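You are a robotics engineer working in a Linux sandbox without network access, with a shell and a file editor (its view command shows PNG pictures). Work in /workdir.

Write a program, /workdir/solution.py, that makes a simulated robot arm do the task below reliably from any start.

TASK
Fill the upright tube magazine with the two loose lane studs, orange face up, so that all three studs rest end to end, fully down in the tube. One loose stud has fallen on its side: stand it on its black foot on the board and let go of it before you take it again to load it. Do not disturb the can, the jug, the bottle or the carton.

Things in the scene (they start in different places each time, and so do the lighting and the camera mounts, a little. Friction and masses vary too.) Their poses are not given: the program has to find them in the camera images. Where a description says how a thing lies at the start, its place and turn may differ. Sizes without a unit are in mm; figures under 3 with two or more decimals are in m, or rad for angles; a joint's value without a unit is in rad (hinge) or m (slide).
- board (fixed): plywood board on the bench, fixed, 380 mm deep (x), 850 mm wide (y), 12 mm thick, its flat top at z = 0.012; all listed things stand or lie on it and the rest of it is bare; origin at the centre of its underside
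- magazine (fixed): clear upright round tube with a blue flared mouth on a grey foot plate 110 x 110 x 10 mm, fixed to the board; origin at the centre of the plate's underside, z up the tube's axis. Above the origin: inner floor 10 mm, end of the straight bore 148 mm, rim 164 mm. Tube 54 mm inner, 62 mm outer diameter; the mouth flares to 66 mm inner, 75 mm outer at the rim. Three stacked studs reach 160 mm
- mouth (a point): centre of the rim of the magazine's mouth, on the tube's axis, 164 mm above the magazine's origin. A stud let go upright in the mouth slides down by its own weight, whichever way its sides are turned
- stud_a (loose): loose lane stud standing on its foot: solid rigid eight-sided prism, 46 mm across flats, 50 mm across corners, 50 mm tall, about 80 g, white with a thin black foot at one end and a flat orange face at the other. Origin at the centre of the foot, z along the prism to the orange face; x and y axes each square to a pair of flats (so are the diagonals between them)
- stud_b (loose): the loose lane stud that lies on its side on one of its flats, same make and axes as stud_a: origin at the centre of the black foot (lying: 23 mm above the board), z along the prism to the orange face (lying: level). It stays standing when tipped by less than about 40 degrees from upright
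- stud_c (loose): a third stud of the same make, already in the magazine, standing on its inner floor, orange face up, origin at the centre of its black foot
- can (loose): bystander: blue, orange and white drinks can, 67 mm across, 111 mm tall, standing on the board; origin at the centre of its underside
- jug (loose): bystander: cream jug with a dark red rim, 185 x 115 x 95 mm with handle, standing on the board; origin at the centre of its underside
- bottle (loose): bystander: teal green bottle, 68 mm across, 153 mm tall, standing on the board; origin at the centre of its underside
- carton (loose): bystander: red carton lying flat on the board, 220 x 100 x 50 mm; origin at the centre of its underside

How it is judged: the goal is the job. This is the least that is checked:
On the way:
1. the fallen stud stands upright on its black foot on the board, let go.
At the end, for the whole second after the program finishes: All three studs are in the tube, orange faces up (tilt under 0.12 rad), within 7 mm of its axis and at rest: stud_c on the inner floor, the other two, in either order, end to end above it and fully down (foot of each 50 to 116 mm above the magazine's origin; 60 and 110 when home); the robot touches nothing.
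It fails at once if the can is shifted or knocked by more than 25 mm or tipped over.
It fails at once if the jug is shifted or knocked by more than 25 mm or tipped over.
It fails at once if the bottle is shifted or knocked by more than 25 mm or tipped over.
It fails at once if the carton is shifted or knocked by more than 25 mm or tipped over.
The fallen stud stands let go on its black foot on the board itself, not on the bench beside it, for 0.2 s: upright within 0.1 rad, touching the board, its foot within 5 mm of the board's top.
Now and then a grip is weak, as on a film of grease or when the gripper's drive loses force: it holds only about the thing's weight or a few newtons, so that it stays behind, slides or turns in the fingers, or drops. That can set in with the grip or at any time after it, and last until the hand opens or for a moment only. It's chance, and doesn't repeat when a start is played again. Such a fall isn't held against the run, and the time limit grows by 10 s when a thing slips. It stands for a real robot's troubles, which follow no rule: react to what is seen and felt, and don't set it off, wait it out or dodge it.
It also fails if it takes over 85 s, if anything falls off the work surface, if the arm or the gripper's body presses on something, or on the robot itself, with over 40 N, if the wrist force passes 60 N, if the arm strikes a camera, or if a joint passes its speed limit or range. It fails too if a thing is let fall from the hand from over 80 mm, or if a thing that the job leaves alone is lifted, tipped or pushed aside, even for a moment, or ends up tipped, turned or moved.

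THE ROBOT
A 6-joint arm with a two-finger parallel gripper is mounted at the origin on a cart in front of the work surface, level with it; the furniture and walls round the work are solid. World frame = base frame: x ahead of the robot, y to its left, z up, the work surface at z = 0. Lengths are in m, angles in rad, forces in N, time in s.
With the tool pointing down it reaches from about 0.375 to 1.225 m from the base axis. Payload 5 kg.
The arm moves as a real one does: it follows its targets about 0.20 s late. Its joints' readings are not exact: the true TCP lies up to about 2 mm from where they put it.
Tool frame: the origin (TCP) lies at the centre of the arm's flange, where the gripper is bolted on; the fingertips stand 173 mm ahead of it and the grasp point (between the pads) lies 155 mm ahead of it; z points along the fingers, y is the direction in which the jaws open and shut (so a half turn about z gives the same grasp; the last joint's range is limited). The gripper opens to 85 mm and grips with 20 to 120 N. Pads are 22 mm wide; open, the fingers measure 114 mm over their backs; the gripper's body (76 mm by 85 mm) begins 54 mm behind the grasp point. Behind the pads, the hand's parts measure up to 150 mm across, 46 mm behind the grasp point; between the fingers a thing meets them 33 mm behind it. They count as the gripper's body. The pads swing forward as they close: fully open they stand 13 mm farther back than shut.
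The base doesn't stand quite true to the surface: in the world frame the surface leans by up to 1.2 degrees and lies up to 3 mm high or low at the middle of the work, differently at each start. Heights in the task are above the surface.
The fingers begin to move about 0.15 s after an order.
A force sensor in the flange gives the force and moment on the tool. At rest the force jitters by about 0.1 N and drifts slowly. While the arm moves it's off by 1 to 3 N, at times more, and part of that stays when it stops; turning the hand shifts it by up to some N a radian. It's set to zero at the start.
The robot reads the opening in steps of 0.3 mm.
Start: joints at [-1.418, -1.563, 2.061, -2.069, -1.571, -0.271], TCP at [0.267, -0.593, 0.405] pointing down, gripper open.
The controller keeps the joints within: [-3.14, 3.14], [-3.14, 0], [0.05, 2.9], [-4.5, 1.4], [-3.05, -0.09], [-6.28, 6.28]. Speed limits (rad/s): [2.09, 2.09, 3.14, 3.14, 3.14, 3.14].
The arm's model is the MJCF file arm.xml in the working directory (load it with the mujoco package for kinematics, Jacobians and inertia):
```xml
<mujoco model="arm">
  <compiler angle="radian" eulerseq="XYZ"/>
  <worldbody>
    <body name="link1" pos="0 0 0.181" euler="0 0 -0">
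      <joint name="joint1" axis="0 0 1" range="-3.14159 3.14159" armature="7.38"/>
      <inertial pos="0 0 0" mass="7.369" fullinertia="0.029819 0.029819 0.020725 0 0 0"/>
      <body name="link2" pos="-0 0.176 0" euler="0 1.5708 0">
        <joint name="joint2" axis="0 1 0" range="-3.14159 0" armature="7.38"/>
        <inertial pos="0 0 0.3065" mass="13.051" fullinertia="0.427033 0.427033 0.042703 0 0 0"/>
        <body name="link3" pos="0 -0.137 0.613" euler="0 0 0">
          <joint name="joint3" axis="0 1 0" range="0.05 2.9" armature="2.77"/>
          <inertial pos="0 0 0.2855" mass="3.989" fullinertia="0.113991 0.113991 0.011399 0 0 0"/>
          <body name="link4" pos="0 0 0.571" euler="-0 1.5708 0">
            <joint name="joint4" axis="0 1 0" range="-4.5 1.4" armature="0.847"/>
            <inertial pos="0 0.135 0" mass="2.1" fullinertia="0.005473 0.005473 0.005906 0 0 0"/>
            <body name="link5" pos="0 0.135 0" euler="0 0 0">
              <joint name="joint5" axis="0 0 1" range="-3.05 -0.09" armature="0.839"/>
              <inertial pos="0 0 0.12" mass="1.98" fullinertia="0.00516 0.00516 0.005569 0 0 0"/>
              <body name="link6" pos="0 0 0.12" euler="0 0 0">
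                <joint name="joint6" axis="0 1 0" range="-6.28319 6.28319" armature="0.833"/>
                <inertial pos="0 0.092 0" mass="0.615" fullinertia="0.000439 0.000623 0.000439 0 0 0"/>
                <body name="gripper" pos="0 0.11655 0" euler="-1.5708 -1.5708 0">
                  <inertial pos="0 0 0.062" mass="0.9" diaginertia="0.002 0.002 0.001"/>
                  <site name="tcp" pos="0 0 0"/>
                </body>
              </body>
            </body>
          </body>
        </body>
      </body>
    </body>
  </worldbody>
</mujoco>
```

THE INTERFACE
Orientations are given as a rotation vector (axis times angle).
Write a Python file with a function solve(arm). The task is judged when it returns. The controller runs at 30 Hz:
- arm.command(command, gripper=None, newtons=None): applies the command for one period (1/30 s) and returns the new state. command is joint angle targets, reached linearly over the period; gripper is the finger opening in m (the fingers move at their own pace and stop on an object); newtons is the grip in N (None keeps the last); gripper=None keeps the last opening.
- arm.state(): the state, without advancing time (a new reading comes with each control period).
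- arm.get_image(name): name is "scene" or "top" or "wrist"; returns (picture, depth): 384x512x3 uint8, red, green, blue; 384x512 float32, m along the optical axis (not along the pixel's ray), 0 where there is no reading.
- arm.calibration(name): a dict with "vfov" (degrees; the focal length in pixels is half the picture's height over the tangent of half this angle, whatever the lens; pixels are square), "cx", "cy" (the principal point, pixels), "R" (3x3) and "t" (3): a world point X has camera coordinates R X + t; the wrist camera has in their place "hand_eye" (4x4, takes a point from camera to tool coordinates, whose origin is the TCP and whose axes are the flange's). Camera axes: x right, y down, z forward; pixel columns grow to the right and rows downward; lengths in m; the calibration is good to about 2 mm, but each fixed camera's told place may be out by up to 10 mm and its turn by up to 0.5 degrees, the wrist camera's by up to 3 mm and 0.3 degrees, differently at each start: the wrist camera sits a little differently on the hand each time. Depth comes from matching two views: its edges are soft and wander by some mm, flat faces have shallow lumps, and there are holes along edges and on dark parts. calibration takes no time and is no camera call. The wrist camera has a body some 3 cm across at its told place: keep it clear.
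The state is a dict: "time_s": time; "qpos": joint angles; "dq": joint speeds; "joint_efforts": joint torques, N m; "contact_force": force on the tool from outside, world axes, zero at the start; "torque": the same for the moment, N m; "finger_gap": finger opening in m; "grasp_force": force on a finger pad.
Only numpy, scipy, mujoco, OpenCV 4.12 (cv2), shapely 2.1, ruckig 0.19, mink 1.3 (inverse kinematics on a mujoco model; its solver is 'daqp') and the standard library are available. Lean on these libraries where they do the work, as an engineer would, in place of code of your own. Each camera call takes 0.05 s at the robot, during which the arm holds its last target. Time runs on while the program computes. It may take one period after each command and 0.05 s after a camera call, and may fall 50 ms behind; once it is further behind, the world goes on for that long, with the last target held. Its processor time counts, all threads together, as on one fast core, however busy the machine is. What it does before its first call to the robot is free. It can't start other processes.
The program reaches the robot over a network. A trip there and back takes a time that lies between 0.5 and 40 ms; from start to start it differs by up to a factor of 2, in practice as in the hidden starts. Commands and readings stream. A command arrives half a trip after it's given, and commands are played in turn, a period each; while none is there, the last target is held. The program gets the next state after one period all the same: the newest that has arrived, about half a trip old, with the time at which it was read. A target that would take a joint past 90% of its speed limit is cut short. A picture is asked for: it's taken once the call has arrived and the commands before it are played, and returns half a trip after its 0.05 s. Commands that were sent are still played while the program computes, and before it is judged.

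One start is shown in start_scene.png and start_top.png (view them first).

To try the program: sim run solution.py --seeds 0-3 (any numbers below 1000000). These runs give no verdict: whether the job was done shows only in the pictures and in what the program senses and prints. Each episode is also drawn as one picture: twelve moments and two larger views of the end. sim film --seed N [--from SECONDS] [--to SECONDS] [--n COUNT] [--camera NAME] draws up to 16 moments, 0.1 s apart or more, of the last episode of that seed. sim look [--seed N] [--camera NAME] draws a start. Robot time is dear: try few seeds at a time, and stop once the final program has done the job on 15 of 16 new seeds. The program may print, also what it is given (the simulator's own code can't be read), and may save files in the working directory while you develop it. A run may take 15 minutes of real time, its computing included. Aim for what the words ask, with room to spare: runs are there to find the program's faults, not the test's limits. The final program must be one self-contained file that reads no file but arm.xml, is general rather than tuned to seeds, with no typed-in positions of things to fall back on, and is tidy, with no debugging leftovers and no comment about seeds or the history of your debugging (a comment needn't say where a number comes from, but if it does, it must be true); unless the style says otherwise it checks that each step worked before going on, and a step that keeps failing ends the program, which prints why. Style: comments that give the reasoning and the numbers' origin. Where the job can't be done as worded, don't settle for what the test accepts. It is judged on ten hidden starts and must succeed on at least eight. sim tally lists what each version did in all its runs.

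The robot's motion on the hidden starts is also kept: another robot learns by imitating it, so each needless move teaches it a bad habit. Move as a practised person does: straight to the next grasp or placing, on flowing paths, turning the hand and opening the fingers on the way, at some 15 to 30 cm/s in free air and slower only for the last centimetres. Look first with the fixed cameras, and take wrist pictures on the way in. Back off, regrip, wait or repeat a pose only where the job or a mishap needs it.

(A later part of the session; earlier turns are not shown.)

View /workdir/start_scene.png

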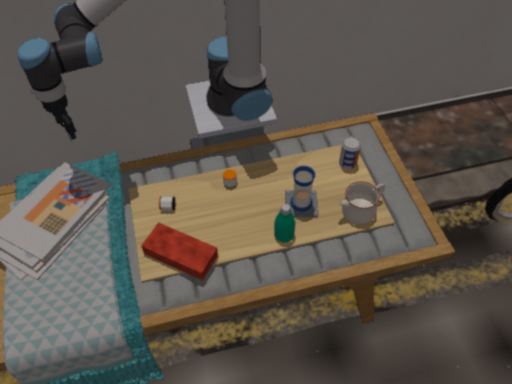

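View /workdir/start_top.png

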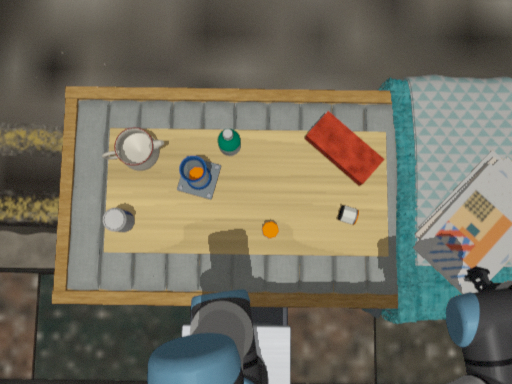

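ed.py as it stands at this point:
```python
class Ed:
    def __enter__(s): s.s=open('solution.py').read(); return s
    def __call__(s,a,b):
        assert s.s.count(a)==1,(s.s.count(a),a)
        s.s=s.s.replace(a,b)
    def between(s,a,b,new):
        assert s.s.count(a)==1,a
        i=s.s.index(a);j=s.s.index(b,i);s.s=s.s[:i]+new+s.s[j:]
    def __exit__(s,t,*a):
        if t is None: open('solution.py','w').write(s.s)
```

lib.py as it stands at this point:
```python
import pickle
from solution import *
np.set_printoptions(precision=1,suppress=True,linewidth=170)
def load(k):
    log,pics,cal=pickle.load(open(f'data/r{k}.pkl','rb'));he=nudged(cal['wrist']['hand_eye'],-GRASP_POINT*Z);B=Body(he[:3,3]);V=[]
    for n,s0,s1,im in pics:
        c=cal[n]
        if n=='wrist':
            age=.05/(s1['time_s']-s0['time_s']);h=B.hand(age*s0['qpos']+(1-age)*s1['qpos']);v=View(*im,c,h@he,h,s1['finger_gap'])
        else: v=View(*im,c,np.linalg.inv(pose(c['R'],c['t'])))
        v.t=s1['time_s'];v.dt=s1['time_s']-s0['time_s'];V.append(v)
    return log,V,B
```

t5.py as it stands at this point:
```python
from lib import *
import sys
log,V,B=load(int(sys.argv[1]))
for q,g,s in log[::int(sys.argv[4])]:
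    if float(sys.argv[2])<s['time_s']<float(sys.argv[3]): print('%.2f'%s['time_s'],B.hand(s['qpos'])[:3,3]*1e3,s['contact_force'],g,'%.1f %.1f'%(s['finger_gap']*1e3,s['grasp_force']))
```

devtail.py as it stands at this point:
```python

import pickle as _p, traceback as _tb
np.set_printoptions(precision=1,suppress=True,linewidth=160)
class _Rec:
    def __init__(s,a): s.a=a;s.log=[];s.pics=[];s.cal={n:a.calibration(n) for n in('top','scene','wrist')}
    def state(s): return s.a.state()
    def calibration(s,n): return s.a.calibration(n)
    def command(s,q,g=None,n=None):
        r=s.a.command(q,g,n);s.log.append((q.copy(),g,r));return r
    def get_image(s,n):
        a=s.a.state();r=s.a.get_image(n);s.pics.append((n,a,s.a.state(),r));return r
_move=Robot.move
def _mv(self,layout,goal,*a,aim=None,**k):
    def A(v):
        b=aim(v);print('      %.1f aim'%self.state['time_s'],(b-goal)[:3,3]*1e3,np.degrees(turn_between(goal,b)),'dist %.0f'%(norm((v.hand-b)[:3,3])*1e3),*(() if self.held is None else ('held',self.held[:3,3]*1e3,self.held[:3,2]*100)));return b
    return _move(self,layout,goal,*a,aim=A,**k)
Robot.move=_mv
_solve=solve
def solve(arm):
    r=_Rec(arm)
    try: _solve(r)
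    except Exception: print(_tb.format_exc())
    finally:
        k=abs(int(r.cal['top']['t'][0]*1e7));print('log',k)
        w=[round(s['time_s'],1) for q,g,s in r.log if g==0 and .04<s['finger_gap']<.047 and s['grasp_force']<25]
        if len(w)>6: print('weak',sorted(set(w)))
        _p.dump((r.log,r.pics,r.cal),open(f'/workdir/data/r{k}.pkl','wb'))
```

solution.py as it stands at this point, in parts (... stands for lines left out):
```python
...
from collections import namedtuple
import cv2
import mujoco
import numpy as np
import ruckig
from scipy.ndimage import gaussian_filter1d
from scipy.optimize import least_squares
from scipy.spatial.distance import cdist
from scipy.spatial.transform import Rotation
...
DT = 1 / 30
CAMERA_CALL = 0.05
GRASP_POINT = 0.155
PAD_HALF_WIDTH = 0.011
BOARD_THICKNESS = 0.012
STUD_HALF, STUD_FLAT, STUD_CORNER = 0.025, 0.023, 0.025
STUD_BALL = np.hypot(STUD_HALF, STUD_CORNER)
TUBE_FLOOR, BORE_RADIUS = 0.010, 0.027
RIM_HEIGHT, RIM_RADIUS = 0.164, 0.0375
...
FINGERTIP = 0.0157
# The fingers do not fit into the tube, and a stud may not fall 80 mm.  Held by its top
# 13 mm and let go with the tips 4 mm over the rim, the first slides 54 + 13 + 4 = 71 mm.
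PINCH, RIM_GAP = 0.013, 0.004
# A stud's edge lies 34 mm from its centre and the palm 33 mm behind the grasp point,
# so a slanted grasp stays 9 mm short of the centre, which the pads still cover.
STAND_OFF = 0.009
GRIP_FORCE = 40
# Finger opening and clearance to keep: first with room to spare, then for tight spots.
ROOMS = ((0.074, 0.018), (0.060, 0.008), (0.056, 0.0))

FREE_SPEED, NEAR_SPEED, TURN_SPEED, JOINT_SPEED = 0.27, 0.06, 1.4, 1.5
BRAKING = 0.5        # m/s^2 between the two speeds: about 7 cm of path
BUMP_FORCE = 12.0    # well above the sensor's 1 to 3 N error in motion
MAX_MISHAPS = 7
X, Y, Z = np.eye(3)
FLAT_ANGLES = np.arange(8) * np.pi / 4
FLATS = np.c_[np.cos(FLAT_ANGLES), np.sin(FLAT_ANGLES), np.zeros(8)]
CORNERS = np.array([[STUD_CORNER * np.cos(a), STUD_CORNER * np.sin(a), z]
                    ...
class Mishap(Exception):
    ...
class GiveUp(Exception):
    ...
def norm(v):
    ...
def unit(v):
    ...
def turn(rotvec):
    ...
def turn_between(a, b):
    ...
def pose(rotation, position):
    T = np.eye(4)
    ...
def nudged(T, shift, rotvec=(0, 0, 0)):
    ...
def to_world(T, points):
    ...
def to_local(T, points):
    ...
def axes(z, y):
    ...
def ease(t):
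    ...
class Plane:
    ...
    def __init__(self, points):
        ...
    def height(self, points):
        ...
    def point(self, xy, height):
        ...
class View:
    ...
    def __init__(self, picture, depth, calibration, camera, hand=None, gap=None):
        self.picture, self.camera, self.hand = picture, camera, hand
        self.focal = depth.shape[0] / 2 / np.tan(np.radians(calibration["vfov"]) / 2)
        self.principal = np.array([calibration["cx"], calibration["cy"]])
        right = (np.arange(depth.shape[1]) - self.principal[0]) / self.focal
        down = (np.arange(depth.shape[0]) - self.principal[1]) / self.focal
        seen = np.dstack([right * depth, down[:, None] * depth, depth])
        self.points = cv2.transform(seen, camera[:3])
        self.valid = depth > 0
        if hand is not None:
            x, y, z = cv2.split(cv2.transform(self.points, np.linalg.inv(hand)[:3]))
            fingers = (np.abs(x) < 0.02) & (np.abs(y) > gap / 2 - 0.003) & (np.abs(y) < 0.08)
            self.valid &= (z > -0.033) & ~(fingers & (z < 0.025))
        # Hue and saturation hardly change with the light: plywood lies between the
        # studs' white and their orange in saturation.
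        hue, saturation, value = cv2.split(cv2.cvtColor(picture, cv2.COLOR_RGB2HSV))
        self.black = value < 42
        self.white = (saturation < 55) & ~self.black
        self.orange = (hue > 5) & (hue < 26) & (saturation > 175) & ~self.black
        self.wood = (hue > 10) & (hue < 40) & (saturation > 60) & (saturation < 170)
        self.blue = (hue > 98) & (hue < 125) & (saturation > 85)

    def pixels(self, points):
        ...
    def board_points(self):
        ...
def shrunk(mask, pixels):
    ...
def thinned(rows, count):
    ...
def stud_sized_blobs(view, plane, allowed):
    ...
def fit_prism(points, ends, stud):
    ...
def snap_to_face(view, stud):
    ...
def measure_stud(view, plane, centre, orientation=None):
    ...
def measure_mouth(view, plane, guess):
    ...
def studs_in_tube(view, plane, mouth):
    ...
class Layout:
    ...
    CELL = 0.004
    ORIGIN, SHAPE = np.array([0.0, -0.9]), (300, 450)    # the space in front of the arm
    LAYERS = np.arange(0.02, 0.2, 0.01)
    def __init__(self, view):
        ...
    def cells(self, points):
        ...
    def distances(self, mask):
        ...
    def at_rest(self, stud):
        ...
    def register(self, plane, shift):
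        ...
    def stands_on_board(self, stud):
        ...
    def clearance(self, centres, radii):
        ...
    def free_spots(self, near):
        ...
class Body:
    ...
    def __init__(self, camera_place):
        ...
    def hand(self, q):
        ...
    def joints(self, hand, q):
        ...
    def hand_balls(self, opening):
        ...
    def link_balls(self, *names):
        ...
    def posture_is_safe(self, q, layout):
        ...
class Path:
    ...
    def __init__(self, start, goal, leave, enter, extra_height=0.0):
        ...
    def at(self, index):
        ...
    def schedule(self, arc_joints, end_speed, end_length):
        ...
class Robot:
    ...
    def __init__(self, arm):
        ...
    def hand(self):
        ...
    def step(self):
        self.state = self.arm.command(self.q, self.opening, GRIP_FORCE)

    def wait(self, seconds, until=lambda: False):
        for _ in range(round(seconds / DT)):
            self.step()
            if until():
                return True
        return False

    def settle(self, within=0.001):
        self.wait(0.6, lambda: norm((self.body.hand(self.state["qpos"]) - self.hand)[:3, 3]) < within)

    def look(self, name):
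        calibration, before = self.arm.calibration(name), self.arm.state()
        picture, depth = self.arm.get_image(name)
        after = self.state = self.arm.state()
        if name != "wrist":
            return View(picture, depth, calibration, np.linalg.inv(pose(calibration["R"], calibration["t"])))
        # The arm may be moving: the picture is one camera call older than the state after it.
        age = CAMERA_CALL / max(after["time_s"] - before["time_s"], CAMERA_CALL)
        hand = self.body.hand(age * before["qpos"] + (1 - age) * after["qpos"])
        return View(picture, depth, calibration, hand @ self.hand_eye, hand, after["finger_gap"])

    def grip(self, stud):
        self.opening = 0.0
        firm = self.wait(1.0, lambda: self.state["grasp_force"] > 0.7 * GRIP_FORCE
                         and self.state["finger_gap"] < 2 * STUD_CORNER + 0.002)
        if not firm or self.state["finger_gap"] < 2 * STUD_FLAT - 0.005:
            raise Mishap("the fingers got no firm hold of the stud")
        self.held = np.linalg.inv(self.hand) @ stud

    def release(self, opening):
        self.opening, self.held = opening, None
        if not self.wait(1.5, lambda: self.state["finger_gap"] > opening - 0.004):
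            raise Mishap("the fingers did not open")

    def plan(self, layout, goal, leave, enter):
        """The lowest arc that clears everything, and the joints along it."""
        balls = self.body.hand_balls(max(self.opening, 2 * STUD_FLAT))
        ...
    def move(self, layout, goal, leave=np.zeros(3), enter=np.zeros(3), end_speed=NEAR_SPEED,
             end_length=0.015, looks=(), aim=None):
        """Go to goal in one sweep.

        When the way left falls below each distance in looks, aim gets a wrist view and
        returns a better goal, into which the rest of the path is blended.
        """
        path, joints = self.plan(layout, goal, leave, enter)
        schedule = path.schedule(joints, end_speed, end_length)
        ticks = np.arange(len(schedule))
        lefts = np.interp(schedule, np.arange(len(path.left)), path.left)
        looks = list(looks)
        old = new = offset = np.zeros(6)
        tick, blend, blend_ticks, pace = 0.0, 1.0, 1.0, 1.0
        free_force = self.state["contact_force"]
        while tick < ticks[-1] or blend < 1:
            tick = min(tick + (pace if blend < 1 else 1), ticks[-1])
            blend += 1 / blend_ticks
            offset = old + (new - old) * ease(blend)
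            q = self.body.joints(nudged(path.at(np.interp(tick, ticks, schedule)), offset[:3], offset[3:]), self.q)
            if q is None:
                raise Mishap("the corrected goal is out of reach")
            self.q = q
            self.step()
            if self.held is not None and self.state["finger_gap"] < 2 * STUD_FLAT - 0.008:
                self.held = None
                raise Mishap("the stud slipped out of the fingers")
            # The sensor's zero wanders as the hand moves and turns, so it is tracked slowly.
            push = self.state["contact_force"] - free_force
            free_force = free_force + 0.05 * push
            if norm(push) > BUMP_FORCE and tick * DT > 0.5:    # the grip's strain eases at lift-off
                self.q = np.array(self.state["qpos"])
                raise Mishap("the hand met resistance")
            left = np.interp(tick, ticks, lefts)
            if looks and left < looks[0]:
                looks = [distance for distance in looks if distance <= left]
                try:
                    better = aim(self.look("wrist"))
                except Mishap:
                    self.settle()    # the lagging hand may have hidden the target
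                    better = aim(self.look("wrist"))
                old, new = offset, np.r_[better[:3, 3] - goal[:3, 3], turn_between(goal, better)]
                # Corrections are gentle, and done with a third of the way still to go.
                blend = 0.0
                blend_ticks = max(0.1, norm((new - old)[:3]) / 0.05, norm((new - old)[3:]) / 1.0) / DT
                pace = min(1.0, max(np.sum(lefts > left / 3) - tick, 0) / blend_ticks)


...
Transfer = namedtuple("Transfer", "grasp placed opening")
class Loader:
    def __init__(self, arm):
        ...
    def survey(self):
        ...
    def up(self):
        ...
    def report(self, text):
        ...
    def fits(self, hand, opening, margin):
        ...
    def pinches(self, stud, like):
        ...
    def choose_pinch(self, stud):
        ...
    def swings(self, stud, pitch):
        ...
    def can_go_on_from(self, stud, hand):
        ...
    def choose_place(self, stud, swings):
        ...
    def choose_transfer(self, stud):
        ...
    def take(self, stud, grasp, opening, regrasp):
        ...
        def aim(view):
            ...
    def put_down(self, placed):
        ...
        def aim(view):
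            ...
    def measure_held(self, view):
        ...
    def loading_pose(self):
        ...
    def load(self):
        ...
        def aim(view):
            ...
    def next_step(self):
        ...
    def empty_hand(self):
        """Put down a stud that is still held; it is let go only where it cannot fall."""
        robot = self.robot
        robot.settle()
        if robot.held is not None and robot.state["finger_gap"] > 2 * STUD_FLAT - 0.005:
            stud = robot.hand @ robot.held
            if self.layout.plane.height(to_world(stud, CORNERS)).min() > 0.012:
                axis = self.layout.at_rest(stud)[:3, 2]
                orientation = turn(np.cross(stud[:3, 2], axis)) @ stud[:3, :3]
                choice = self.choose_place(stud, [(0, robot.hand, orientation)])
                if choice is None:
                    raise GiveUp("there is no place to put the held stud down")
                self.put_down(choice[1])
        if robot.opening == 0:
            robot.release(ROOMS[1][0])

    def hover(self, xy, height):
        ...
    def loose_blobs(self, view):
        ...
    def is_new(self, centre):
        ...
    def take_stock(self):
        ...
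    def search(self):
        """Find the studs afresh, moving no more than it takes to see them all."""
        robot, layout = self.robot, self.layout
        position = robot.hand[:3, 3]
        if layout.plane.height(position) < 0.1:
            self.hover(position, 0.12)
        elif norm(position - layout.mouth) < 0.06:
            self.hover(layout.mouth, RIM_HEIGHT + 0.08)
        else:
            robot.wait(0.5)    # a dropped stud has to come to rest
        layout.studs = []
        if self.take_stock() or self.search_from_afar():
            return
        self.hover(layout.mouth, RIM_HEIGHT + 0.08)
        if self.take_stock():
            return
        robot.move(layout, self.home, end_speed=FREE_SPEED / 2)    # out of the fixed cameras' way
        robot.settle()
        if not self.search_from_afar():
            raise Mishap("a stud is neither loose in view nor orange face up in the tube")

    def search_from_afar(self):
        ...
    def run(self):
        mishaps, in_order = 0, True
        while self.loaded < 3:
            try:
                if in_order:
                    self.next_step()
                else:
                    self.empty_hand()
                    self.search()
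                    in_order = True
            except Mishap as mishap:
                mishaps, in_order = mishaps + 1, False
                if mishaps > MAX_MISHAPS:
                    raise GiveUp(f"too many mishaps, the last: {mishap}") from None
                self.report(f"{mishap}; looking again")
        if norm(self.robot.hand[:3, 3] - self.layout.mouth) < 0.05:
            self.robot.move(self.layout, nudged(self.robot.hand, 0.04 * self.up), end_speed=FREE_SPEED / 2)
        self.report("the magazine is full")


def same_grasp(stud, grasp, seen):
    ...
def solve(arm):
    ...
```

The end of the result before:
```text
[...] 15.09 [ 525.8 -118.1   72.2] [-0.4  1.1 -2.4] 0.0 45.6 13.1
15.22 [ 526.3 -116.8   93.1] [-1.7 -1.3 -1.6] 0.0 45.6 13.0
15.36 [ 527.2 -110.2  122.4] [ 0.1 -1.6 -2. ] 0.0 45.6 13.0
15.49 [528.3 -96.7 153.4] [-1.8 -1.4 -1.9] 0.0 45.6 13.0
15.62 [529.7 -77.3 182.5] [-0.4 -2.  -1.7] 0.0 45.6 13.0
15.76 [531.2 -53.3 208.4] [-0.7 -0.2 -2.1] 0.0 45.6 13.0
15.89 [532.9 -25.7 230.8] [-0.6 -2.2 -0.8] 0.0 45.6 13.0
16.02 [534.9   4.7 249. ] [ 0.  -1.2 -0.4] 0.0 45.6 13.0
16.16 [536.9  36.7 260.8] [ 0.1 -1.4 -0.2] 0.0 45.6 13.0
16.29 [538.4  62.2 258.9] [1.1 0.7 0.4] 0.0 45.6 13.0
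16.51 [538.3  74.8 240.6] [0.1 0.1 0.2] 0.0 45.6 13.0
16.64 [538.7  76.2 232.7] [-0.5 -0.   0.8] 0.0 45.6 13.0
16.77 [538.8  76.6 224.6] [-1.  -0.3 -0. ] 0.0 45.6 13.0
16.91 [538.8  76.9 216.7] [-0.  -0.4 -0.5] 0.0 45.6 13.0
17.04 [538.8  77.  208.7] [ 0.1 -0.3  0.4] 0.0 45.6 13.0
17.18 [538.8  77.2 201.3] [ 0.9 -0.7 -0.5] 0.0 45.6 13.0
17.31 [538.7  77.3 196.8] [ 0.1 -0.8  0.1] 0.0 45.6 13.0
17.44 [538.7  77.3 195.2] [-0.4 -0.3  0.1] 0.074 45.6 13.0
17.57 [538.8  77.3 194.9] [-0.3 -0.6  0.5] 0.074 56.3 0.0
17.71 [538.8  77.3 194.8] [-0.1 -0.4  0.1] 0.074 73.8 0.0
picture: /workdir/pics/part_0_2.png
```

```bash
cd /workdir; python - <<'E'
from ed import Ed
with Ed() as r:
    r("np.arange(-0.016, 0.016, step)","np.arange(-0.02, 0.02, step)")
    r("np.arange(-0.012, 0.012, 0.0006)","np.arange(-0.015, 0.015, 0.0006)")
E
cat > t6.py <<'E'
from lib import *
import glob
for f in sorted(glob.glob('data/r*.pkl')):
    log,V,B=load(f[6:-4]);L=Layout(V[0]);O=[];W=[];Wd=[]
    for v in V[1:]:
        if v.hand is None: continue
        H=cv2.cvtColor(v.picture,cv2.COLOR_RGB2HSV)
        Wd.append(H[v.valid&(abs(L.plane.height(v.points))<.008)&(L.inset[L.cells(v.points)]>.02)&(norm(v.points[...,:2]-L.mouth[:2])>.1)][::10])
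    for v in (V[2],V[-2]):
        H=cv2.cvtColor(v.picture,cv2.COLOR_RGB2HSV)
        s=measure_stud(v,L.plane,v.hand[:3,3]-Z*(.028 if v is V[-2] else .068),np.eye(3))
        if s is None: continue
        p=to_local(s,v.points);r=norm(p[...,:2])
        O.append(H[v.valid&(r<.018)&(abs(p[...,2]-.025)<.003)]);W.append(H[shrunk((r<.027)&(abs(p[...,2])<.02),2)&v.valid])
    print(f,*[np.percentile(np.vstack(a),(2,98),axis=0).T.astype(int).tolist() for a in (O,W,Wd)])
E
python t6.py
cat > fault.py <<'E'

_PLAN={82387:[('load',.003),('put_down',.5),('load',.06)],364614:[('load',.07),('put_down',.05),('load','rim')],300521:[('invert',0)]}
_solve2=solve
def solve(arm):
    k=abs(int(arm.calibration('top')['t'][0]*1e7));plan=list(_PLAN[k]);S={'ph':None,'n':0}
    def wrap(name):
        f=getattr(Loader,name)
        def g(self,*a):
            S.update(ph=name,L=self,h0=self.robot.hand)
            try: return f(self,*a)
            finally: S['ph']=None
        setattr(Loader,name,g)
    wrap('load');wrap('put_down')
    ct=Loader.choose_transfer
    def c2(self,stud):
        print('      transfer',stud[:3,3]*1e3,stud[:3,2]*100)
        if plan and plan[0][0]=='invert':
            plan.pop(0);return Transfer(*self.choose_place(stud,[s for s in self.swings(stud,np.pi) if self.fits(s[1],*ROOMS[0])]),.074)
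        return ct(self,stud)
    Loader.choose_transfer=c2
    def step(self):
        if plan and S['ph']==plan[0][0] and self.held is not None:
            h=self.body.hand(self.state['qpos']);c=self.hand;x=plan[0][1]
            if x=='rim': hit=norm(c[:2,3]-S['L'].layout.mouth[:2])<.02
            elif x=='near': hit=norm(c[:2,3]-S['L'].layout.mouth[:2])<.06
            elif S['ph']=='load': hit=c[2,3]-S['h0'][2,3]>x
            else: hit=norm(turn_between(S['h0'],c))>x
            if hit: print('   FAULT',plan.pop(0),self.state['time_s']);S['n']=7
        S['n']-=1
        self.state=self.arm.command(self.q,.052 if S['n']>=0 else self.opening,GRIP_FORCE)
    Robot.step=step
    _solve2(arm)
E
cat solution.py devtail.py fault.py > devf.py; sim run devf.py --seeds 3,6,7
```

```text
data/r14485.pkl [[13, 14], [225, 243], [104, 205]] [[18, 26], [30, 53], [89, 134]] [[19, 20], [108, 119], [97, 192]]
data/r27462.pkl [[12, 14], [231, 238], [121, 150]] [[4, 20], [7, 29], [79, 136]] [[17, 24], [98, 120], [108, 219]]
data/r3272.pkl [[13, 14], [214, 233], [107, 120]] [[9, 23], [16, 33], [74, 96]] [[19, 30], [81, 112], [93, 188]]
data/r68866.pkl [[13, 16], [230, 242], [103, 193]] [[10, 45], [7, 21], [66, 96]] [[17, 20], [99, 112], [80, 189]]
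data/r8174.pkl [[13, 14], [219, 241], [98, 181]] [[15, 60], [3, 14], [82, 97]] [[18, 20], [92, 105], [85, 182]]
seed 3: ran (49.82 s, 0.87 s of it while the program computed)
  peaks (forces smoothed over 0.04 s; joint_speed as a share of its limit): {'wrist_N': 14.42, 'joint_speed': 0.47}
  printed:
          2.4 aim [ 0.2  9.  -8.3] [ 0.5 -0.4  6. ] dist 113
          2.7 aim [ 0.1  9.1 -7.8] [ 0.5 -0.4  6. ] dist 46
       FAULT ('load', 0.003) 3.7333
      4.3 s: the stud slipped out of the fingers; looking again
          6.6 aim [ 0.3 -0.1 -0.6] [ 0.   0.  -0.3] dist 95
          6.9 aim [ 0.4 -0.2  1.4] [ 0.   0.  -1.8] dist 42
      8.3 s: the hand met resistance; looking again
          9.7 aim [-0.1 -0.   2.9] [0.2 0.1 0. ] dist 20 held [ 0.5 -0.  29.5] [  -0.6    0.  -100. ]
     10.7 s: stud stands on the board, let go
          12.1 aim [0.1 0.  0. ] [-0.  -0.   0.5] dist 67
          12.6 aim [-0.1 -0.2  1. ] [-0.  -0.   0.2] dist 41
          15.7 aim [-0.4 -0.8 -1.5] [-0.1  0.4  0. ] dist 65 held [ 0.6 -0.1 29.2] [  -0.4    0.2 -100. ]
     17.2 s: 2 studs are down in the tube
          transfer [480.9 -31.6  32.5] [ 67.8 -73.5  -0. ]
          18.8 aim [-0.8  0.9 -0.1] [-1.1  0.1  0. ] dist 97
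          19.2 aim [-0.5  0.1 -0.1] [-0.9  0.   0.1] dist 42
       FAULT ('put_down', 0.5) 20.6583
     21.2 s: the stud slipped out of the fingers; looking again
          transfer [499.8 -50.2  31.9] [ 75.1 -66.    0.9]
          24.1 aim [ 0.2 -0.3  1. ] [ 0.4 -0.5  0.1] dist 66
          24.4 aim [ 1.  -1.   1.4] [ 0.3 -0.7 -0.5] dist 41
          27.5 aim [-0.  -0.   0.6] [ 0.1 -0.2  0. ] dist 18 held [ 0.3  0.1 10.7] [ 70.8  -0.5 -70.6]
     28.6 s: stud stands on the board, let go
       FAULT ('load', 0.06) 30.75
     31.3 s: the stud slipped out of the fingers; looking again
          transfer [440.3 -39.9  30.6] [-99.9  -2.8  -2.1]
          35.3 aim [ 0.3 -0.9 -0.1] [-0.6 -0.6  1.3] dist 86
          35.7 aim [ 0.  -1.   0.4] [-0.3 -0.3  0.8] dist 41
          37.8 aim [-0.  -0.   0.8] [ 0.3 -0.2 -0. ] dist 20 held [-0.  -0.   9.4] [100.   -0.   -0.6]
     38.9 s: stud laid down for a better grasp
          transfer [440.2 -39.6  31. ] [-62.  -78.5  -1.8]
          42.0 aim [ 0.   0.  -0.1] [0.1 0.1 0. ] dist 21 held [0.2 0.1 8.6] [ 70.6   0.2 -70.8]
     43.1 s: stud stands on the board, let go
          46.4 aim [2.8 0.9 0.2] [-0.2 -0.3 -0. ] dist 60 held [ 1.2 -0.  27.8] [  -0.2    0.3 -100. ]
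     47.9 s: 3 studs are down in the tube
     48.5 s: the magazine is full
    log 82387
seed 6: stopped at 9.47 s: the force at the wrist passed 60 N (9.47 s, 0.42 s of it while the program computed)
  peaks (forces smoothed over 0.04 s; joint_speed as a share of its limit): {'wrist_N': 61.32, 'joint_speed': 0.33}
  printed:
          2.5 aim [ 1.   4.  -6.7] [  0.2   0.1 -15.8] dist 111
          2.9 aim [ 0.6  3.5 -4.2] [  0.2   0.1 -15.9] dist 43
       FAULT ('load', 0.07) 4.1917
      4.3 s: the hand met resistance; looking again
          transfer [442.6 -90.9  42. ] [ 65.2 -75.8  -1.6]
          7.3 aim [ 0.1 -0.4 -1.2] [ 0.5 -0.7 -0.5] dist 88
          7.7 aim [ 0.  -0.4 -1.9] [ 0.2 -0.6 -0.1] dist 42
       FAULT ('put_down', 0.05) 8.8083
      9.1 s: the hand met resistance; looking again
    log 364614
seed 7: stopped at 73.13 s: the program stopped with an error, or used up its computing time (73.13 s, 0.94 s of it while the program computed)
  peaks (forces smoothed over 0.04 s; joint_speed as a share of its limit): {'wrist_N': 10.01, 'joint_speed': 0.36}
  printed:
    Traceback (most recent call last):
      File "/workdir/devf.py", line 1079, in solve
        _solve2(arm)
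        ~~~~~~~^^^^^
      File "/workdir/devf.py", line 1047, in solve
        _p.dump((r.log,r.pics,r.cal),open(f'/workdir/data/r{k}.pkl','wb'))
        ~~~~~~~^^^^^^^^^^^^^^^^^^^^^^^^^^^^^^^^^^^^^^^^^^^^^^^^^^^^^^^^^^^
    OSError: [Errno 27] File too large
          3.1 aim [-1.6 -0.6  0.1] [  0.4   0.8 -19.4] dist 100
          3.6 aim [-1.5 -0.3 -0.5] [  0.4   0.8 -20.1] dist 40
      5.0 s: the hand met resistance; looking again
          6.3 aim [-0.  -0.   0.6] [-0.   0.3  0. ] dist 23 held [ 0.7 -0.8 27.6] [  -0.2    0.2 -100. ]
      7.5 s: stud stands on the board, let go
          13.0 aim [ 0.2 -0.9 -0.3] [ 0.   0.  -0.8] dist 93
          13.3 aim [ 0.2 -0.6  0. ] [ 0.   0.  -0.7] dist 41
     14.8 s: the hand met resistance; looking again
          16.0 aim [-0.  -0.   1.4] [-0.4 -0.5 -0. ] dist 22 held [ 0.  -0.8 28.4] [   0.6   -0.1 -100. ]
     17.2 s: stud stands on the board, let go
          22.7 aim [ 0.6  1.  -0.8] [ 0.   0.  -0.3] dist 93
          23.1 aim [-0.  -0.3  0. ] [ 0.   0.  -0.3] dist 40
     24.5 s: the hand met resistance; looking again
          25.8 aim [-0.  -0.   0.9] [0.2 0.1 0. ] dist 22 held [ 0.4 -0.7 28.4] [  -0.3   -0.3 -100. ]
     27.0 s: stud stands on the board, let go
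          32.4 aim [-0.1 -0.9 -0.2] [ 0.   0.  -0.6] dist 93
          32.8 aim [ 0.1 -0.3  0. ] [ 0.   0.  -0.4] dist 41
     34.2 s: the hand met resistance; looking again
          35.5 aim [-0.  -0.   1.4] [-0.2 -0.2 -0. ] dist 22 held [ 0.  -0.8 28.4] [   0.4    0.  -100. ]
     36.6 s: stud stands on the board, let go
          42.1 aim [-0.  -0.6 -0.3] [-0.  -0.   0.7] dist 93
          42.5 aim [ 0.2 -0.3 -0. ] [-0.  -0.   0.7] dist 41
     43.9 s: the hand met resistance; looking again
          45.2 aim [-0.  -0.   1.3] [ 0.3 -0.4 -0. ] dist 22 held [ 0.2 -0.8 28.4] [  -0.3   -0.1 -100. ]
     46.4 s: stud stands on the board, let go
          51.8 aim [ 0.4  0.9 -0.8] [ 0.   0.  -0.2] dist 93
          52.2 aim [ 0.1 -0.7  0. ] [ 0.   0.  -0.4] dist 40
     53.6 s: the hand met resistance; looking again
          54.9 aim [-0.  -0.   0.9] [-0.4 -0.2 -0. ] dist 22 held [-0.  -0.8 28.5] [   0.2   -0.  -100. ]
     56.1 s: stud stands on the board, let go
          61.6 aim [ 0.2 -1.1 -0.2] [-0.  -0.   0.3] dist 93
          62.0 aim [ 0.  -0.7 -0. ] [-0.  -0.   0.4] dist 41
     63.4 s: the hand met resistance; looking again
          64.7 aim [-0.  -0.   1.3] [0. 0. 0.] dist 22 held [ 0.2 -0.8 28.3] [  -0.3   -0.2 -100. ]
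     65.9 s: stud stands on the board, let go
          71.3 aim [ 0.  -0.8 -0.2] [-0.  -0.   0.1] dist 93
          71.7 aim [ 0.  -0.1 -1. ] [ 0.   0.  -0.7] dist 41
    Stopped: too many mishaps, the last: the hand met resistance
    log 300521
    weak [63.2, 63.3, 63.4, 63.5, 63.6, 63.7, 63.8, 63.9, 64.0, 64.1, 64.2, 64.3, 64.4, 64.5, 64.6, 64.7, 64.8, 64.9, 65.0, 65.1, 65.2, 65.3, 65.4]
seed 3 drawn, picture: /workdir/pics/film_17_3.png
seed 6 drawn, picture: /workdir/pics/film_17_6.png
seed 7 drawn, picture: /workdir/pics/film_17_7.png
3 run
```

```bash
cd /workdir; python t5.py 82387 7.5 8.6 1; echo; python t5.py 364614 8.2 9.6 1; ls -la data; cat > t7.py <<'E'
from lib import *
T=[]
for k in (82387,364614):
  log,V,B=load(k);L=Layout(V[0])
  for v in V:
    if v.hand is not None and abs(L.plane.height(v.hand[:3,3])-.125)<.02 and v.hand[2,2]<-.99:
        print(k,v.t,stud_sized_blobs(v,Plane(v.board_points()),L.plane.height(v.points)<.09))
        im=v.picture[...,::-1].copy();im[v.valid&(L.plane.height(v.points)>.02),1]=255;T.append(im)
T+=[T[0]*0]*9;cv2.imwrite('pics/w.png',np.vstack([np.hstack(T[i:i+3]) for i in (0,3,6)]))
E
python t7.py
```

View /workdir/pics/w.png

View /workdir/pics/film_17_7.png

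```text
7.51 [ 398.1 -160.7   62.6] [-0.4  0.1 -0.7] 0.0 74.0 0.0
7.54 [ 398.1 -160.7   62. ] [-0.4  0.1 -0.1] 0.0 74.0 0.0
7.58 [ 398.1 -160.7   61.6] [-0.6  0.2 -0.2] 0.0 74.0 0.0
7.61 [ 398.1 -160.7   61.3] [-0.6  0.2 -0.1] 0.0 72.6 0.0
7.64 [ 398.1 -160.7   61. ] [-0.9  0.  -0.2] 0.0 68.3 0.0
7.67 [ 398.2 -160.7   60.9] [-0.6  0.2  0.2] 0.0 63.4 0.0
7.71 [ 398.2 -160.7   60.8] [-0.8  0.3  0.4] 0.0 58.5 0.0
7.74 [ 398.2 -160.7   60.7] [-0.6  0.1  0.1] 0.0 53.7 0.0
7.78 [ 398.2 -160.7   60.6] [-0.6 -0.2 -0.1] 0.0 48.8 0.0
7.81 [ 398.3 -160.8   60.7] [-5.7  3.6 21. ] 0.0 45.1 37.9
7.84 [ 398.4 -160.9   60.9] [-2.5  2.4  9.2] 0.0 45.1 39.7
7.88 [ 398.5 -160.9   60.9] [-3.1  2.9 12. ] 0.0 45.1 40.0
7.91 [ 398.5 -160.9   60.9] [-3.3  3.  12.1] 0.0 45.1 40.0
7.94 [ 398.4 -160.9   60.8] [-3.4  2.7 11.4] 0.0 45.1 40.0
7.97 [ 398.4 -160.9   60.9] [-1.2  1.7  6. ] 0.0 45.1 39.8
8.01 [ 398.4 -160.9   61. ] [-0.5 -0.2 -1.3] 0.0 44.8 40.9
8.04 [ 398.2 -160.7   61.3] [-0.7  0.4 -1.6] 0.0 44.8 40.9
8.07 [ 398.1 -160.6   61.9] [-0.4  0.  -1.8] 0.0 44.8 40.9
8.11 [ 398.  -160.6   63. ] [-0.4 -0.1 -1.7] 0.0 44.8 40.9
8.14 [ 397.9 -160.6   64.8] [-1.   0.1 -2.5] 0.0 44.8 40.9
8.18 [ 397.8 -160.6   67.4] [-0.5 -0.5 -3.3] 0.0 44.8 40.9
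8.21 [ 397.8 -160.5   70.7] [-2.1 -0.5 -3.7] 0.0 44.8 40.9
8.24 [ 397.9 -160.4   74.9] [-1.3  0.1 -3. ] 0.0 44.8 40.9
8.28 [ 398.  -160.    79.8] [-2.2  0.9 -2.2] 0.0 44.8 40.9
8.31 [ 398.3 -159.4   85.4] [-1.5 -0.3 -2. ] 0.0 44.8 40.9
8.34 [ 398.7 -158.4   91.5] [-1.1 -1.5 -1.9] 0.0 44.8 40.9
8.38 [ 399.3 -156.9   98.1] [-1.2 -1.6 -1.3] 0.0 44.8 40.9
8.41 [ 400.1 -154.8  105.1] [-1.2 -1.9 -1.7] 0.0 44.8 40.9
8.44 [ 401.1 -152.6  111.6] [0.1 2.6 4.3] 0.0 44.8 40.9
8.47 [ 402.  -151.9  114.8] [0.3 2.3 6. ] 0.0 44.8 40.9
8.51 [ 402.3 -152.7  113.5] [0.7 0.5 2.3] 0.0 44.8 40.9
8.54 [ 401.8 -153.7  109.7] [ 0.  -0.  -0.8] 0.0 44.8 40.9
8.57 [ 401.1 -154.6  105.5] [ 0.3  0.  -1.6] 0.0 44.8 40.9

8.21 [446.8 -95.8  50.5] [-2.1  0.6  2.4] 0.0 74.0 0.0
8.24 [446.5 -95.5  49.8] [-1.6  1.   2. ] 0.0 74.0 0.0
8.28 [446.3 -95.2  49.3] [-1.7  1.   2.1] 0.0 74.0 0.0
8.31 [446.1 -95.1  48.9] [-1.9  0.3  2.3] 0.0 74.0 0.0
8.34 [446.  -94.9  48.6] [-2.3  0.8  2.4] 0.0 73.5 0.0
8.38 [445.9 -94.9  48.4] [-1.9  0.8  2.4] 0.0 69.5 0.0
8.41 [445.9 -94.8  48.2] [-2.1  1.   2.3] 0.0 64.9 0.0
8.44 [445.8 -94.8  48.1] [-1.8  1.1  2.7] 0.0 60.0 0.0
8.47 [445.8 -94.7  48. ] [-1.9  0.8  2.6] 0.0 55.1 0.0
8.51 [445.8 -94.7  48. ] [-2.   0.7  2.4] 0.0 49.9 0.0
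8.54 [445.8 -94.7  47.9] [ 4.2  0.  35.1] 0.0 45.3 38.7
8.57 [446.  -94.8  48.1] [-2.4  1.7  9.8] 0.0 45.1 40.4
8.61 [446.  -94.8  48.1] [-2.1  1.2 10. ] 0.0 45.1 40.3
8.64 [446.  -94.8  48.1] [-2.4  1.2 10.5] 0.0 45.1 40.3
8.68 [446.  -94.8  48.1] [-2.   1.1 10. ] 0.0 45.1 40.3
8.71 [446.  -94.8  48.1] [-1.5  0.8  7.8] 0.0 45.1 40.2
8.74 [445.9 -94.8  48.2] [-1.8  1.   1.8] 0.0 45.1 40.8
8.78 [445.8 -94.7  48.4] [-1.9  0.6  1.9] 0.0 45.1 40.9
8.81 [445.7 -94.6  49. ] [-2.1  0.8  0.6] 0.0 45.1 40.9
8.84 [445.7 -94.6  50.1] [-1.8  0.6  0.9] 0.052 45.1 40.9
8.88 [445.6 -94.6  51.8] [-2.   0.5  0.2] 0.052 45.1 40.9
8.91 [445.7 -94.7  54. ] [-1.9 -0.2  0. ] 0.052 45.1 40.8
8.94 [445.8 -94.8  56.5] [-1.7 -0.5 -0.5] 0.052 45.1 40.8
8.97 [446.  -94.8  59.1] [-1.2  0.1  0.5] 0.052 45.1 40.8
9.01 [446.  -94.8  61.5] [-0.6  0.6  2.2] 0.052 45.6 18.0
9.04 [446.1 -94.7  63.7] [-0.7 -0.3  2.4] 0.052 49.9 0.0
9.07 [446.  -94.5  65.5] [-0.8 -0.1  1.8] 0.0 51.7 0.0
9.11 [445.9 -94.2  67. ] [-2.3  0.8  0.9] 0.0 51.9 0.0
9.14 [445.8 -93.9  68.3] [-1.8  1.1  2.2] 0.0 51.9 0.0
9.18 [445.6 -93.6  69.3] [-2.2  1.1  2.7] 0.0 51.9 0.0
9.21 [445.2 -93.1  69.9] [-3.6  2.8  3.3] 0.0 51.9 0.0
9.24 [444.8 -92.5  69.6] [-3.6  2.7  1.9] 0.0 51.4 0.0
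9.28 [444.7 -92.4  68.9] [-2.3  1.6  1.2] 0.0 47.4 0.0
9.31 [444.9 -92.7  68.1] [0.8 2.  2.9] 0.0 42.5 1.1
9.34 [445.5 -93.3  67.6] [-7.   4.6 35. ] 0.0 39.0 37.5
9.38 [446.  -93.9  67.4] [-10.5   7.4  46.9] 0.0 38.7 41.2
9.41 [446.3 -94.3  67.2] [-13.7   9.6  56.2] 0.0 38.7 45.1
9.44 [446.5 -94.6  67.1] [-15.6  10.2  62.1] 0.0 38.7 47.4
total 258792
drwxr-xr-x 2 agent agent     4096 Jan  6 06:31 .
drwxr-xr-x 4 agent agent     4096 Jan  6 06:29 ..
-rw-r--r-- 1 agent agent 18052524 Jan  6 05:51 probe.pkl
-rw-r--r-- 1 agent agent 25160979 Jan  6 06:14 r14485.pkl
-rw-r--r-- 1 agent agent 15396673 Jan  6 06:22 r27462.pkl
-rw-r--r-- 1 agent agent 67108864 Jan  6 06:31 r300521.pkl
-rw-r--r-- 1 agent agent 15410057 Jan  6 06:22 r3272.pkl
-rw-r--r-- 1 agent agent  8385221 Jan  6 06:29 r364614.pkl
-rw-r--r-- 1 agent agent 15395717 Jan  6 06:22 r68866.pkl
-rw-r--r-- 1 agent agent 15406711 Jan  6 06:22 r8174.pkl
-rw-r--r-- 1 agent agent 40587319 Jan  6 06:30 r82387.pkl
-rw-r--r-- 1 agent agent  5506745 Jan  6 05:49 s0.pkl
-rw-r--r-- 1 agent agent  5506745 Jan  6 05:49 s1.pkl
-rw-r--r-- 1 agent agent  5506745 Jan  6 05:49 s2.pkl
-rw-r--r-- 1 agent agent  5506745 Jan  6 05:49 s3.pkl
-rw-r--r-- 1 agent agent  5506745 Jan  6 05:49 s4.pkl
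-rw-r--r-- 1 agent agent  5506745 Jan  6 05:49 s5.pkl
-rw-r--r-- 1 agent agent  5506745 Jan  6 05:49 s6.pkl
-rw-r--r-- 1 agent agent  5506745 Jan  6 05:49 s7.pkl
82387 6.5667 [array([ 0.4, -0.2,  0. ]), array([ 0.5, -0. ,  0. ])]
82387 11.825 [array([ 0.4, -0.2,  0. ]), array([ 0.5, -0. ,  0. ])]
82387 12.1417 [array([ 0.4, -0.2,  0. ]), array([ 0.5, -0. ,  0. ])]
82387 23.075 [array([ 0.5, -0.1,  0. ])]
82387 35.3083 [array([ 0.4, -0. ,  0. ])]
364614 6.3167 [array([ 0.5, -0.2,  0. ]), array([ 0.6, -0.1,  0. ]), array([ 0.4, -0.1,  0. ])]
```

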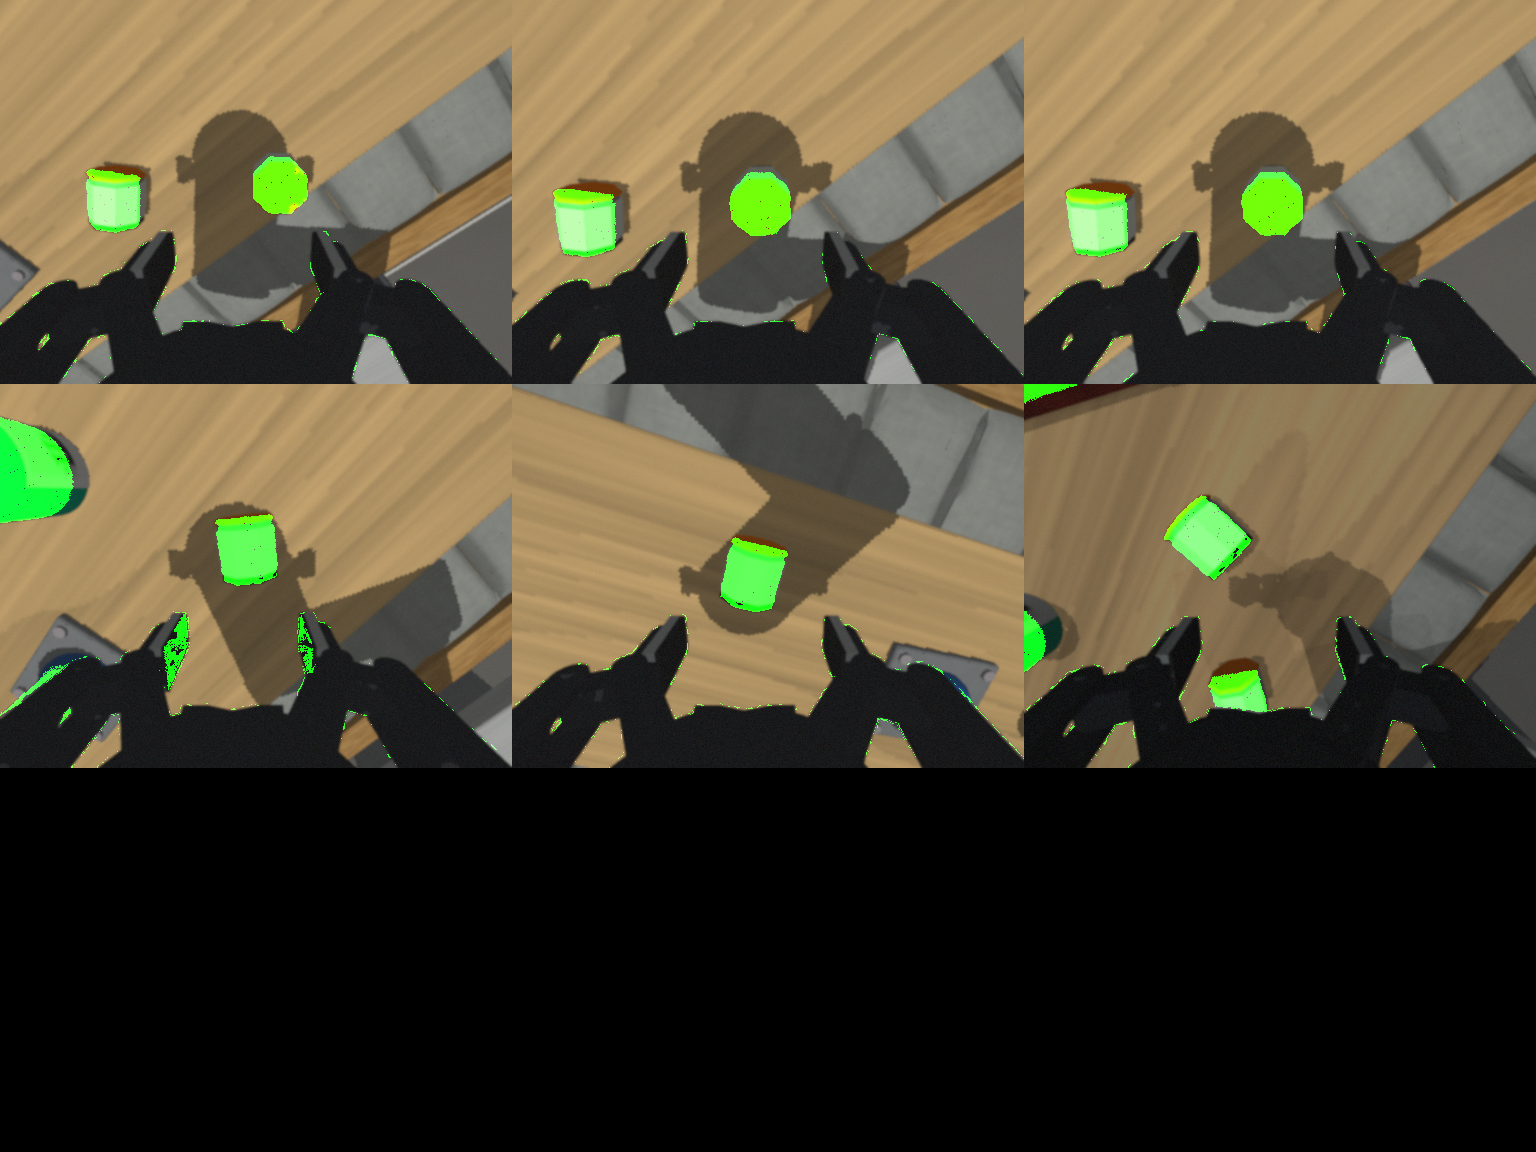

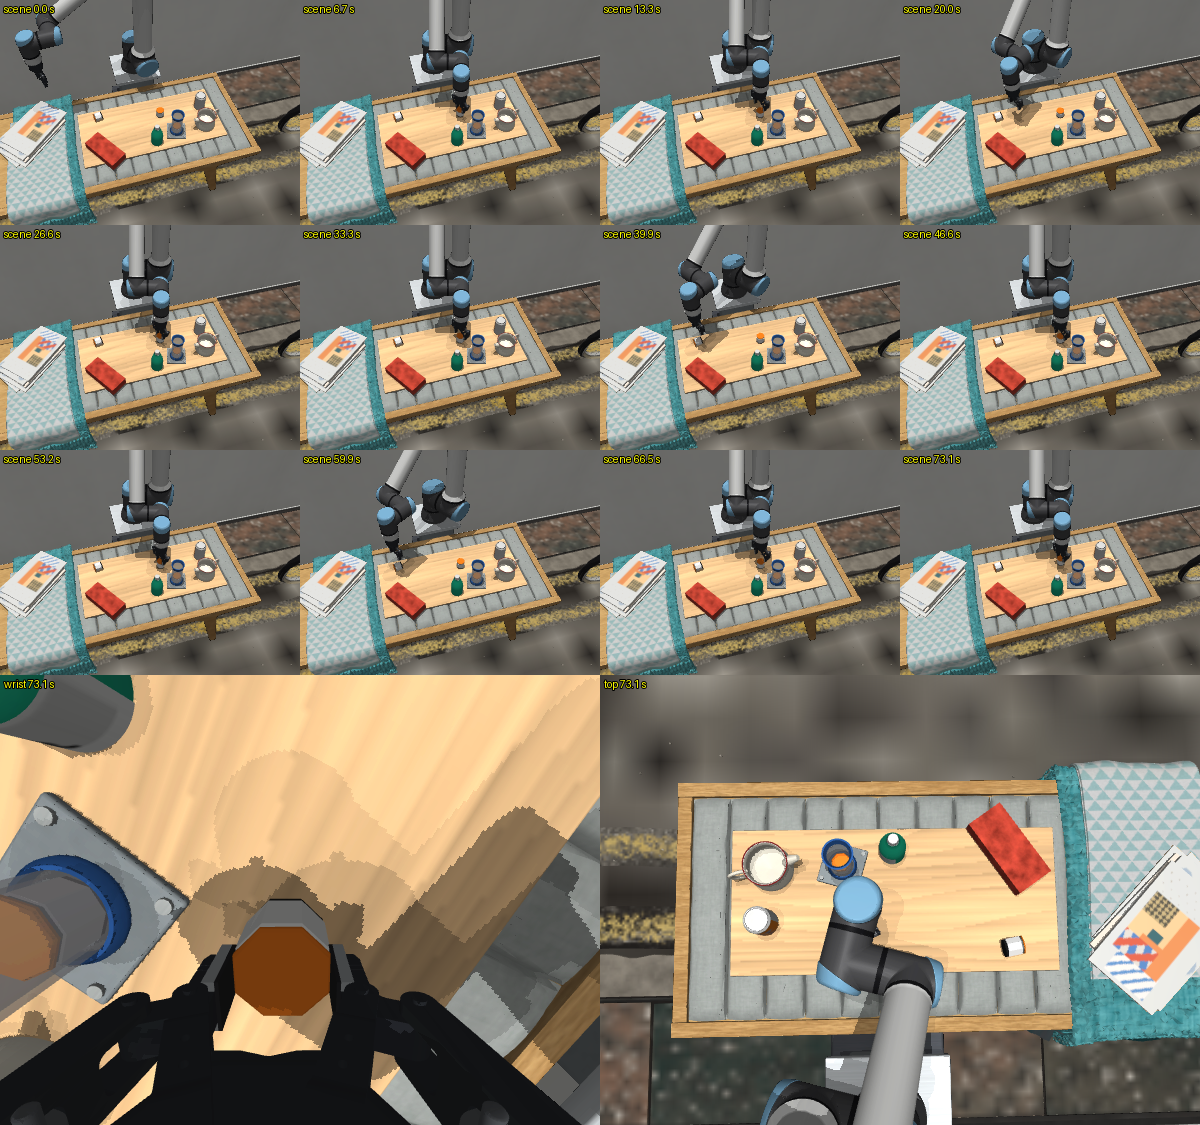

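```bash
cd /workdir; rm data/r300521.pkl; sed -i 's/_p.dump((r.log,r.pics,/_p.dump((r.log,r.pics[:44],/' devtail.py; sed -i "s/s\['grasp_force'\]<25/s['grasp_force']<19/" devtail.py; python - <<'E'
from ed import Ed
with Ed() as r:
    r("GRIP_FORCE = 40\n","# Ample for 80 g, yet light, so that a stud that hits something can give way in the pads.\nGRIP_FORCE = 28\n")
    r('''self.opening, GRIP_FORCE)
''','''self.opening, GRIP_FORCE)
        if self.held is not None and not self.on_flats():
            # Open at once, or the fingers would wedge on the stud's edges.
            self.opening, self.held = ROOMS[0][0], None
            raise Mishap("the stud slipped out of the fingers")

    def on_flats(self):
        return 2 * STUD_FLAT - 0.004 < self.state["finger_gap"] < 2 * STUD_CORNER + 0.003
''')
    r.between("    def grip(self, stud):","    def release",'''    def grip(self, stud):
        """Close on a stud, and once more if the grip feels weak."""
        for _ in range(2):
            self.opening = 0.0
            if self.wait(0.8, lambda: self.state["grasp_force"] > 0.7 * GRIP_FORCE and self.on_flats()):
                self.held = np.linalg.inv(self.hand) @ stud
                return
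            self.release(ROOMS[-1][0])
        raise Mishap("the fingers got no firm hold of the stud")

''')
    r.between('''            if self.held is not None and self.state["finger_gap"] < 2 * STUD_FLAT - 0.008:''',"            left = np.interp(tick",'''            # The sensor's zero wanders as the hand moves and turns, so it is tracked slowly.
            # It is taken afresh until lift-off, as gripping presses the stud on the board.
            if self.held is not None and tick * DT < 0.4:
                free_force = self.state["contact_force"]
            push = self.state["contact_force"] - free_force
            free_force = free_force + 0.05 * push
            if norm(push) > BUMP_FORCE:
                self.give_way(push)
                raise Mishap("the hand met resistance")
''')
    r('''    def look(self, name):''','''    def give_way(self, push):
        """Take back the motion still owed to the lag, if it would go against the push."""
        if (self.hand - self.body.hand(self.state["qpos"]))[:3, 3] @ push < 0:
            self.q = np.array(self.state["qpos"])

    def look(self, name):''')
    r('''robot.held is not None and robot.state["finger_gap"] > 2 * STUD_FLAT - 0.005:''',"robot.held is not None:")
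    r('''        layout.studs = []
''','''        # A stud near the mishap may have been knocked; one far from it is still known.
        layout.studs = [stud for stud in layout.studs if norm(stud[:2, 3] - position[:2]) > 0.15]
''')
    r("                if in_order:\n","                if in_order and self.layout.studs:\n")
    r("self.white = (saturation < 55)","self.white = (saturation < 65)")
    r("(saturation > 60) & (saturation < 170)","(saturation >= 65) & (saturation < 170)")
s=open('fault.py').read()
s=s.replace("        self.state=self.arm.command(self.q,.052 if S['n']>=0 else self.opening,GRIP_FORCE)\n","        if S['n']>=0: self.state=self.arm.command(self.q,.05,GRIP_FORCE)\n        else: st(self)\n").replace("    def step(self):","    st=Robot.step\n    def step(self):")
open('fault.py','w').write(s)
E
cat solution.py devtail.py fault.py > devf.py; sim run devf.py --seeds 6,7
```

```text
seed 6: ran (37.2 s, 0.41 s of it while the program computed)
  peaks (forces smoothed over 0.04 s; joint_speed as a share of its limit): {'wrist_N': 17.87, 'joint_speed': 0.47}
  printed:
          2.2 aim [ 1.9  3.8 -6.7] [  0.3   0.1 -16.1] dist 110
          2.6 aim [ 1.4  3.  -4.3] [  0.3   0.1 -15.7] dist 43
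       FAULT ('load', 0.07) 3.975
      4.5 s: the stud slipped out of the fingers; looking again
          transfer [442.8 -90.1  39.4] [ 65.7 -75.4  -2.6]
          8.3 aim [ 1.5 -0.2 -0.1] [-0.9 -0.1 -0.4] dist 75
          8.7 aim [ 1.   0.  -0.5] [-0.2 -0.4 -0.6] dist 40
       FAULT ('put_down', 0.05) 9.8
     10.3 s: the stud slipped out of the fingers; looking again
          transfer [ 532.7 -201.    38.6] [ 95.  -31.   -2.7]
          12.9 aim [-1.3  1.4 -1. ] [-0.1 -0.   0.3] dist 69
          13.3 aim [ 0.1  1.3 -0.4] [ 0.3 -0.9  1. ] dist 40
          16.3 aim [ 0.  -0.   2.9] [ 0.3 -0.3 -0. ] dist 16 held [0.4 0.8 9.7] [-71.4   0.7 -70. ]
     17.4 s: stud stands on the board, let go
       FAULT ('load', 'rim') 21.1
     21.6 s: the stud slipped out of the fingers; looking again
          transfer [453.9 -88.5  39.7] [ 68.6 -72.7  -2.5]
          25.4 aim [-2.2 -0.3  0.4] [-0.6 -0.6 -0.1] dist 92
          25.8 aim [-1.6 -1.   0.7] [ 0.4 -1.6 -0.1] dist 41
          28.8 aim [ 0.  -0.   1.3] [-0.1 -0.1  0. ] dist 18 held [0.1 0.9 9.5] [ 71.3  -0.  -70.1]
     30.0 s: stud stands on the board, let go
          33.7 aim [-4.   1.8  1.1] [-0.  -0.1 -0. ] dist 63 held [ 1.7  0.8 26.9] [   0.3    0.  -100. ]
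     35.3 s: 3 studs are down in the tube
     35.9 s: the magazine is full
    log 364614
seed 7: ran (33.15 s, 0.42 s of it while the program computed)
  peaks (forces smoothed over 0.04 s; joint_speed as a share of its limit): {'wrist_N': 7.04, 'joint_speed': 0.46}
  printed:
          3.1 aim [-1.6 -0.8  0.5] [  0.4   0.9 -19.2] dist 100
          3.5 aim [-1.4 -0.4 -0.3] [  0.4   0.9 -20. ] dist 40
          6.1 aim [-0.2  1.2  0.7] [-0.4  0.  -0. ] dist 64 held [ 0.5 -0.9 27.4] [   0.     0.3 -100. ]
      7.6 s: 2 studs are down in the tube
          transfer [ 424.9 -327.5   30.2] [ 23.8 -97.1  -1.2]
          10.1 aim [-0.7  0.4 -0.9] [ 0.3  1.3 -3.1] dist 98
          10.5 aim [-0.7  1.7  0.3] [ 1.3  0.5 -3. ] dist 40
          13.5 aim [-0.  -0.   1.8] [0.1 0.3 0. ] dist 18 held [ 0.4 -0.8  9.7] [60.6 -0.4 79.6]
     14.7 s: stud laid down for a better grasp
          transfer [ 425.8 -327.7   32.5] [  0.2   3.6 -99.9]
          16.3 aim [-0.9 -0.9  0. ] [-0.6 -0.9 -0.5] dist 59
          16.9 aim [-1.3 -0.9 -0.1] [-0.7 -1.1  0.1] dist 39
          19.5 aim [-0.  -0.   2.2] [-0.1  0.5  0.3] dist 18 held [ 0.5 -0.8 10.3] [70.1  0.5 71.3]
     20.6 s: stud laid down for a better grasp
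          transfer [ 425.4 -328.7   30.8] [-96.8 -25.   -3.4]
          24.5 aim [-0.  -0.   1.8] [ 0.2 -0.6 -0. ] dist 18 held [-0.3 -1.   8.7] [ 70.7   0.  -70.7]
     25.6 s: stud stands on the board, let go
          29.7 aim [ 2.7 -1.3  0.1] [-0.6 -0.1 -0. ] dist 60 held [ 1.  -0.9 27.7] [   0.7   -0.1 -100. ]
     31.2 s: 3 studs are down in the tube
     31.8 s: the magazine is full
    log 300521
seed 6 drawn, picture: /workdir/pics/film_19_6.png
seed 7 drawn, picture: /workdir/pics/film_19_7.png
2 run
```

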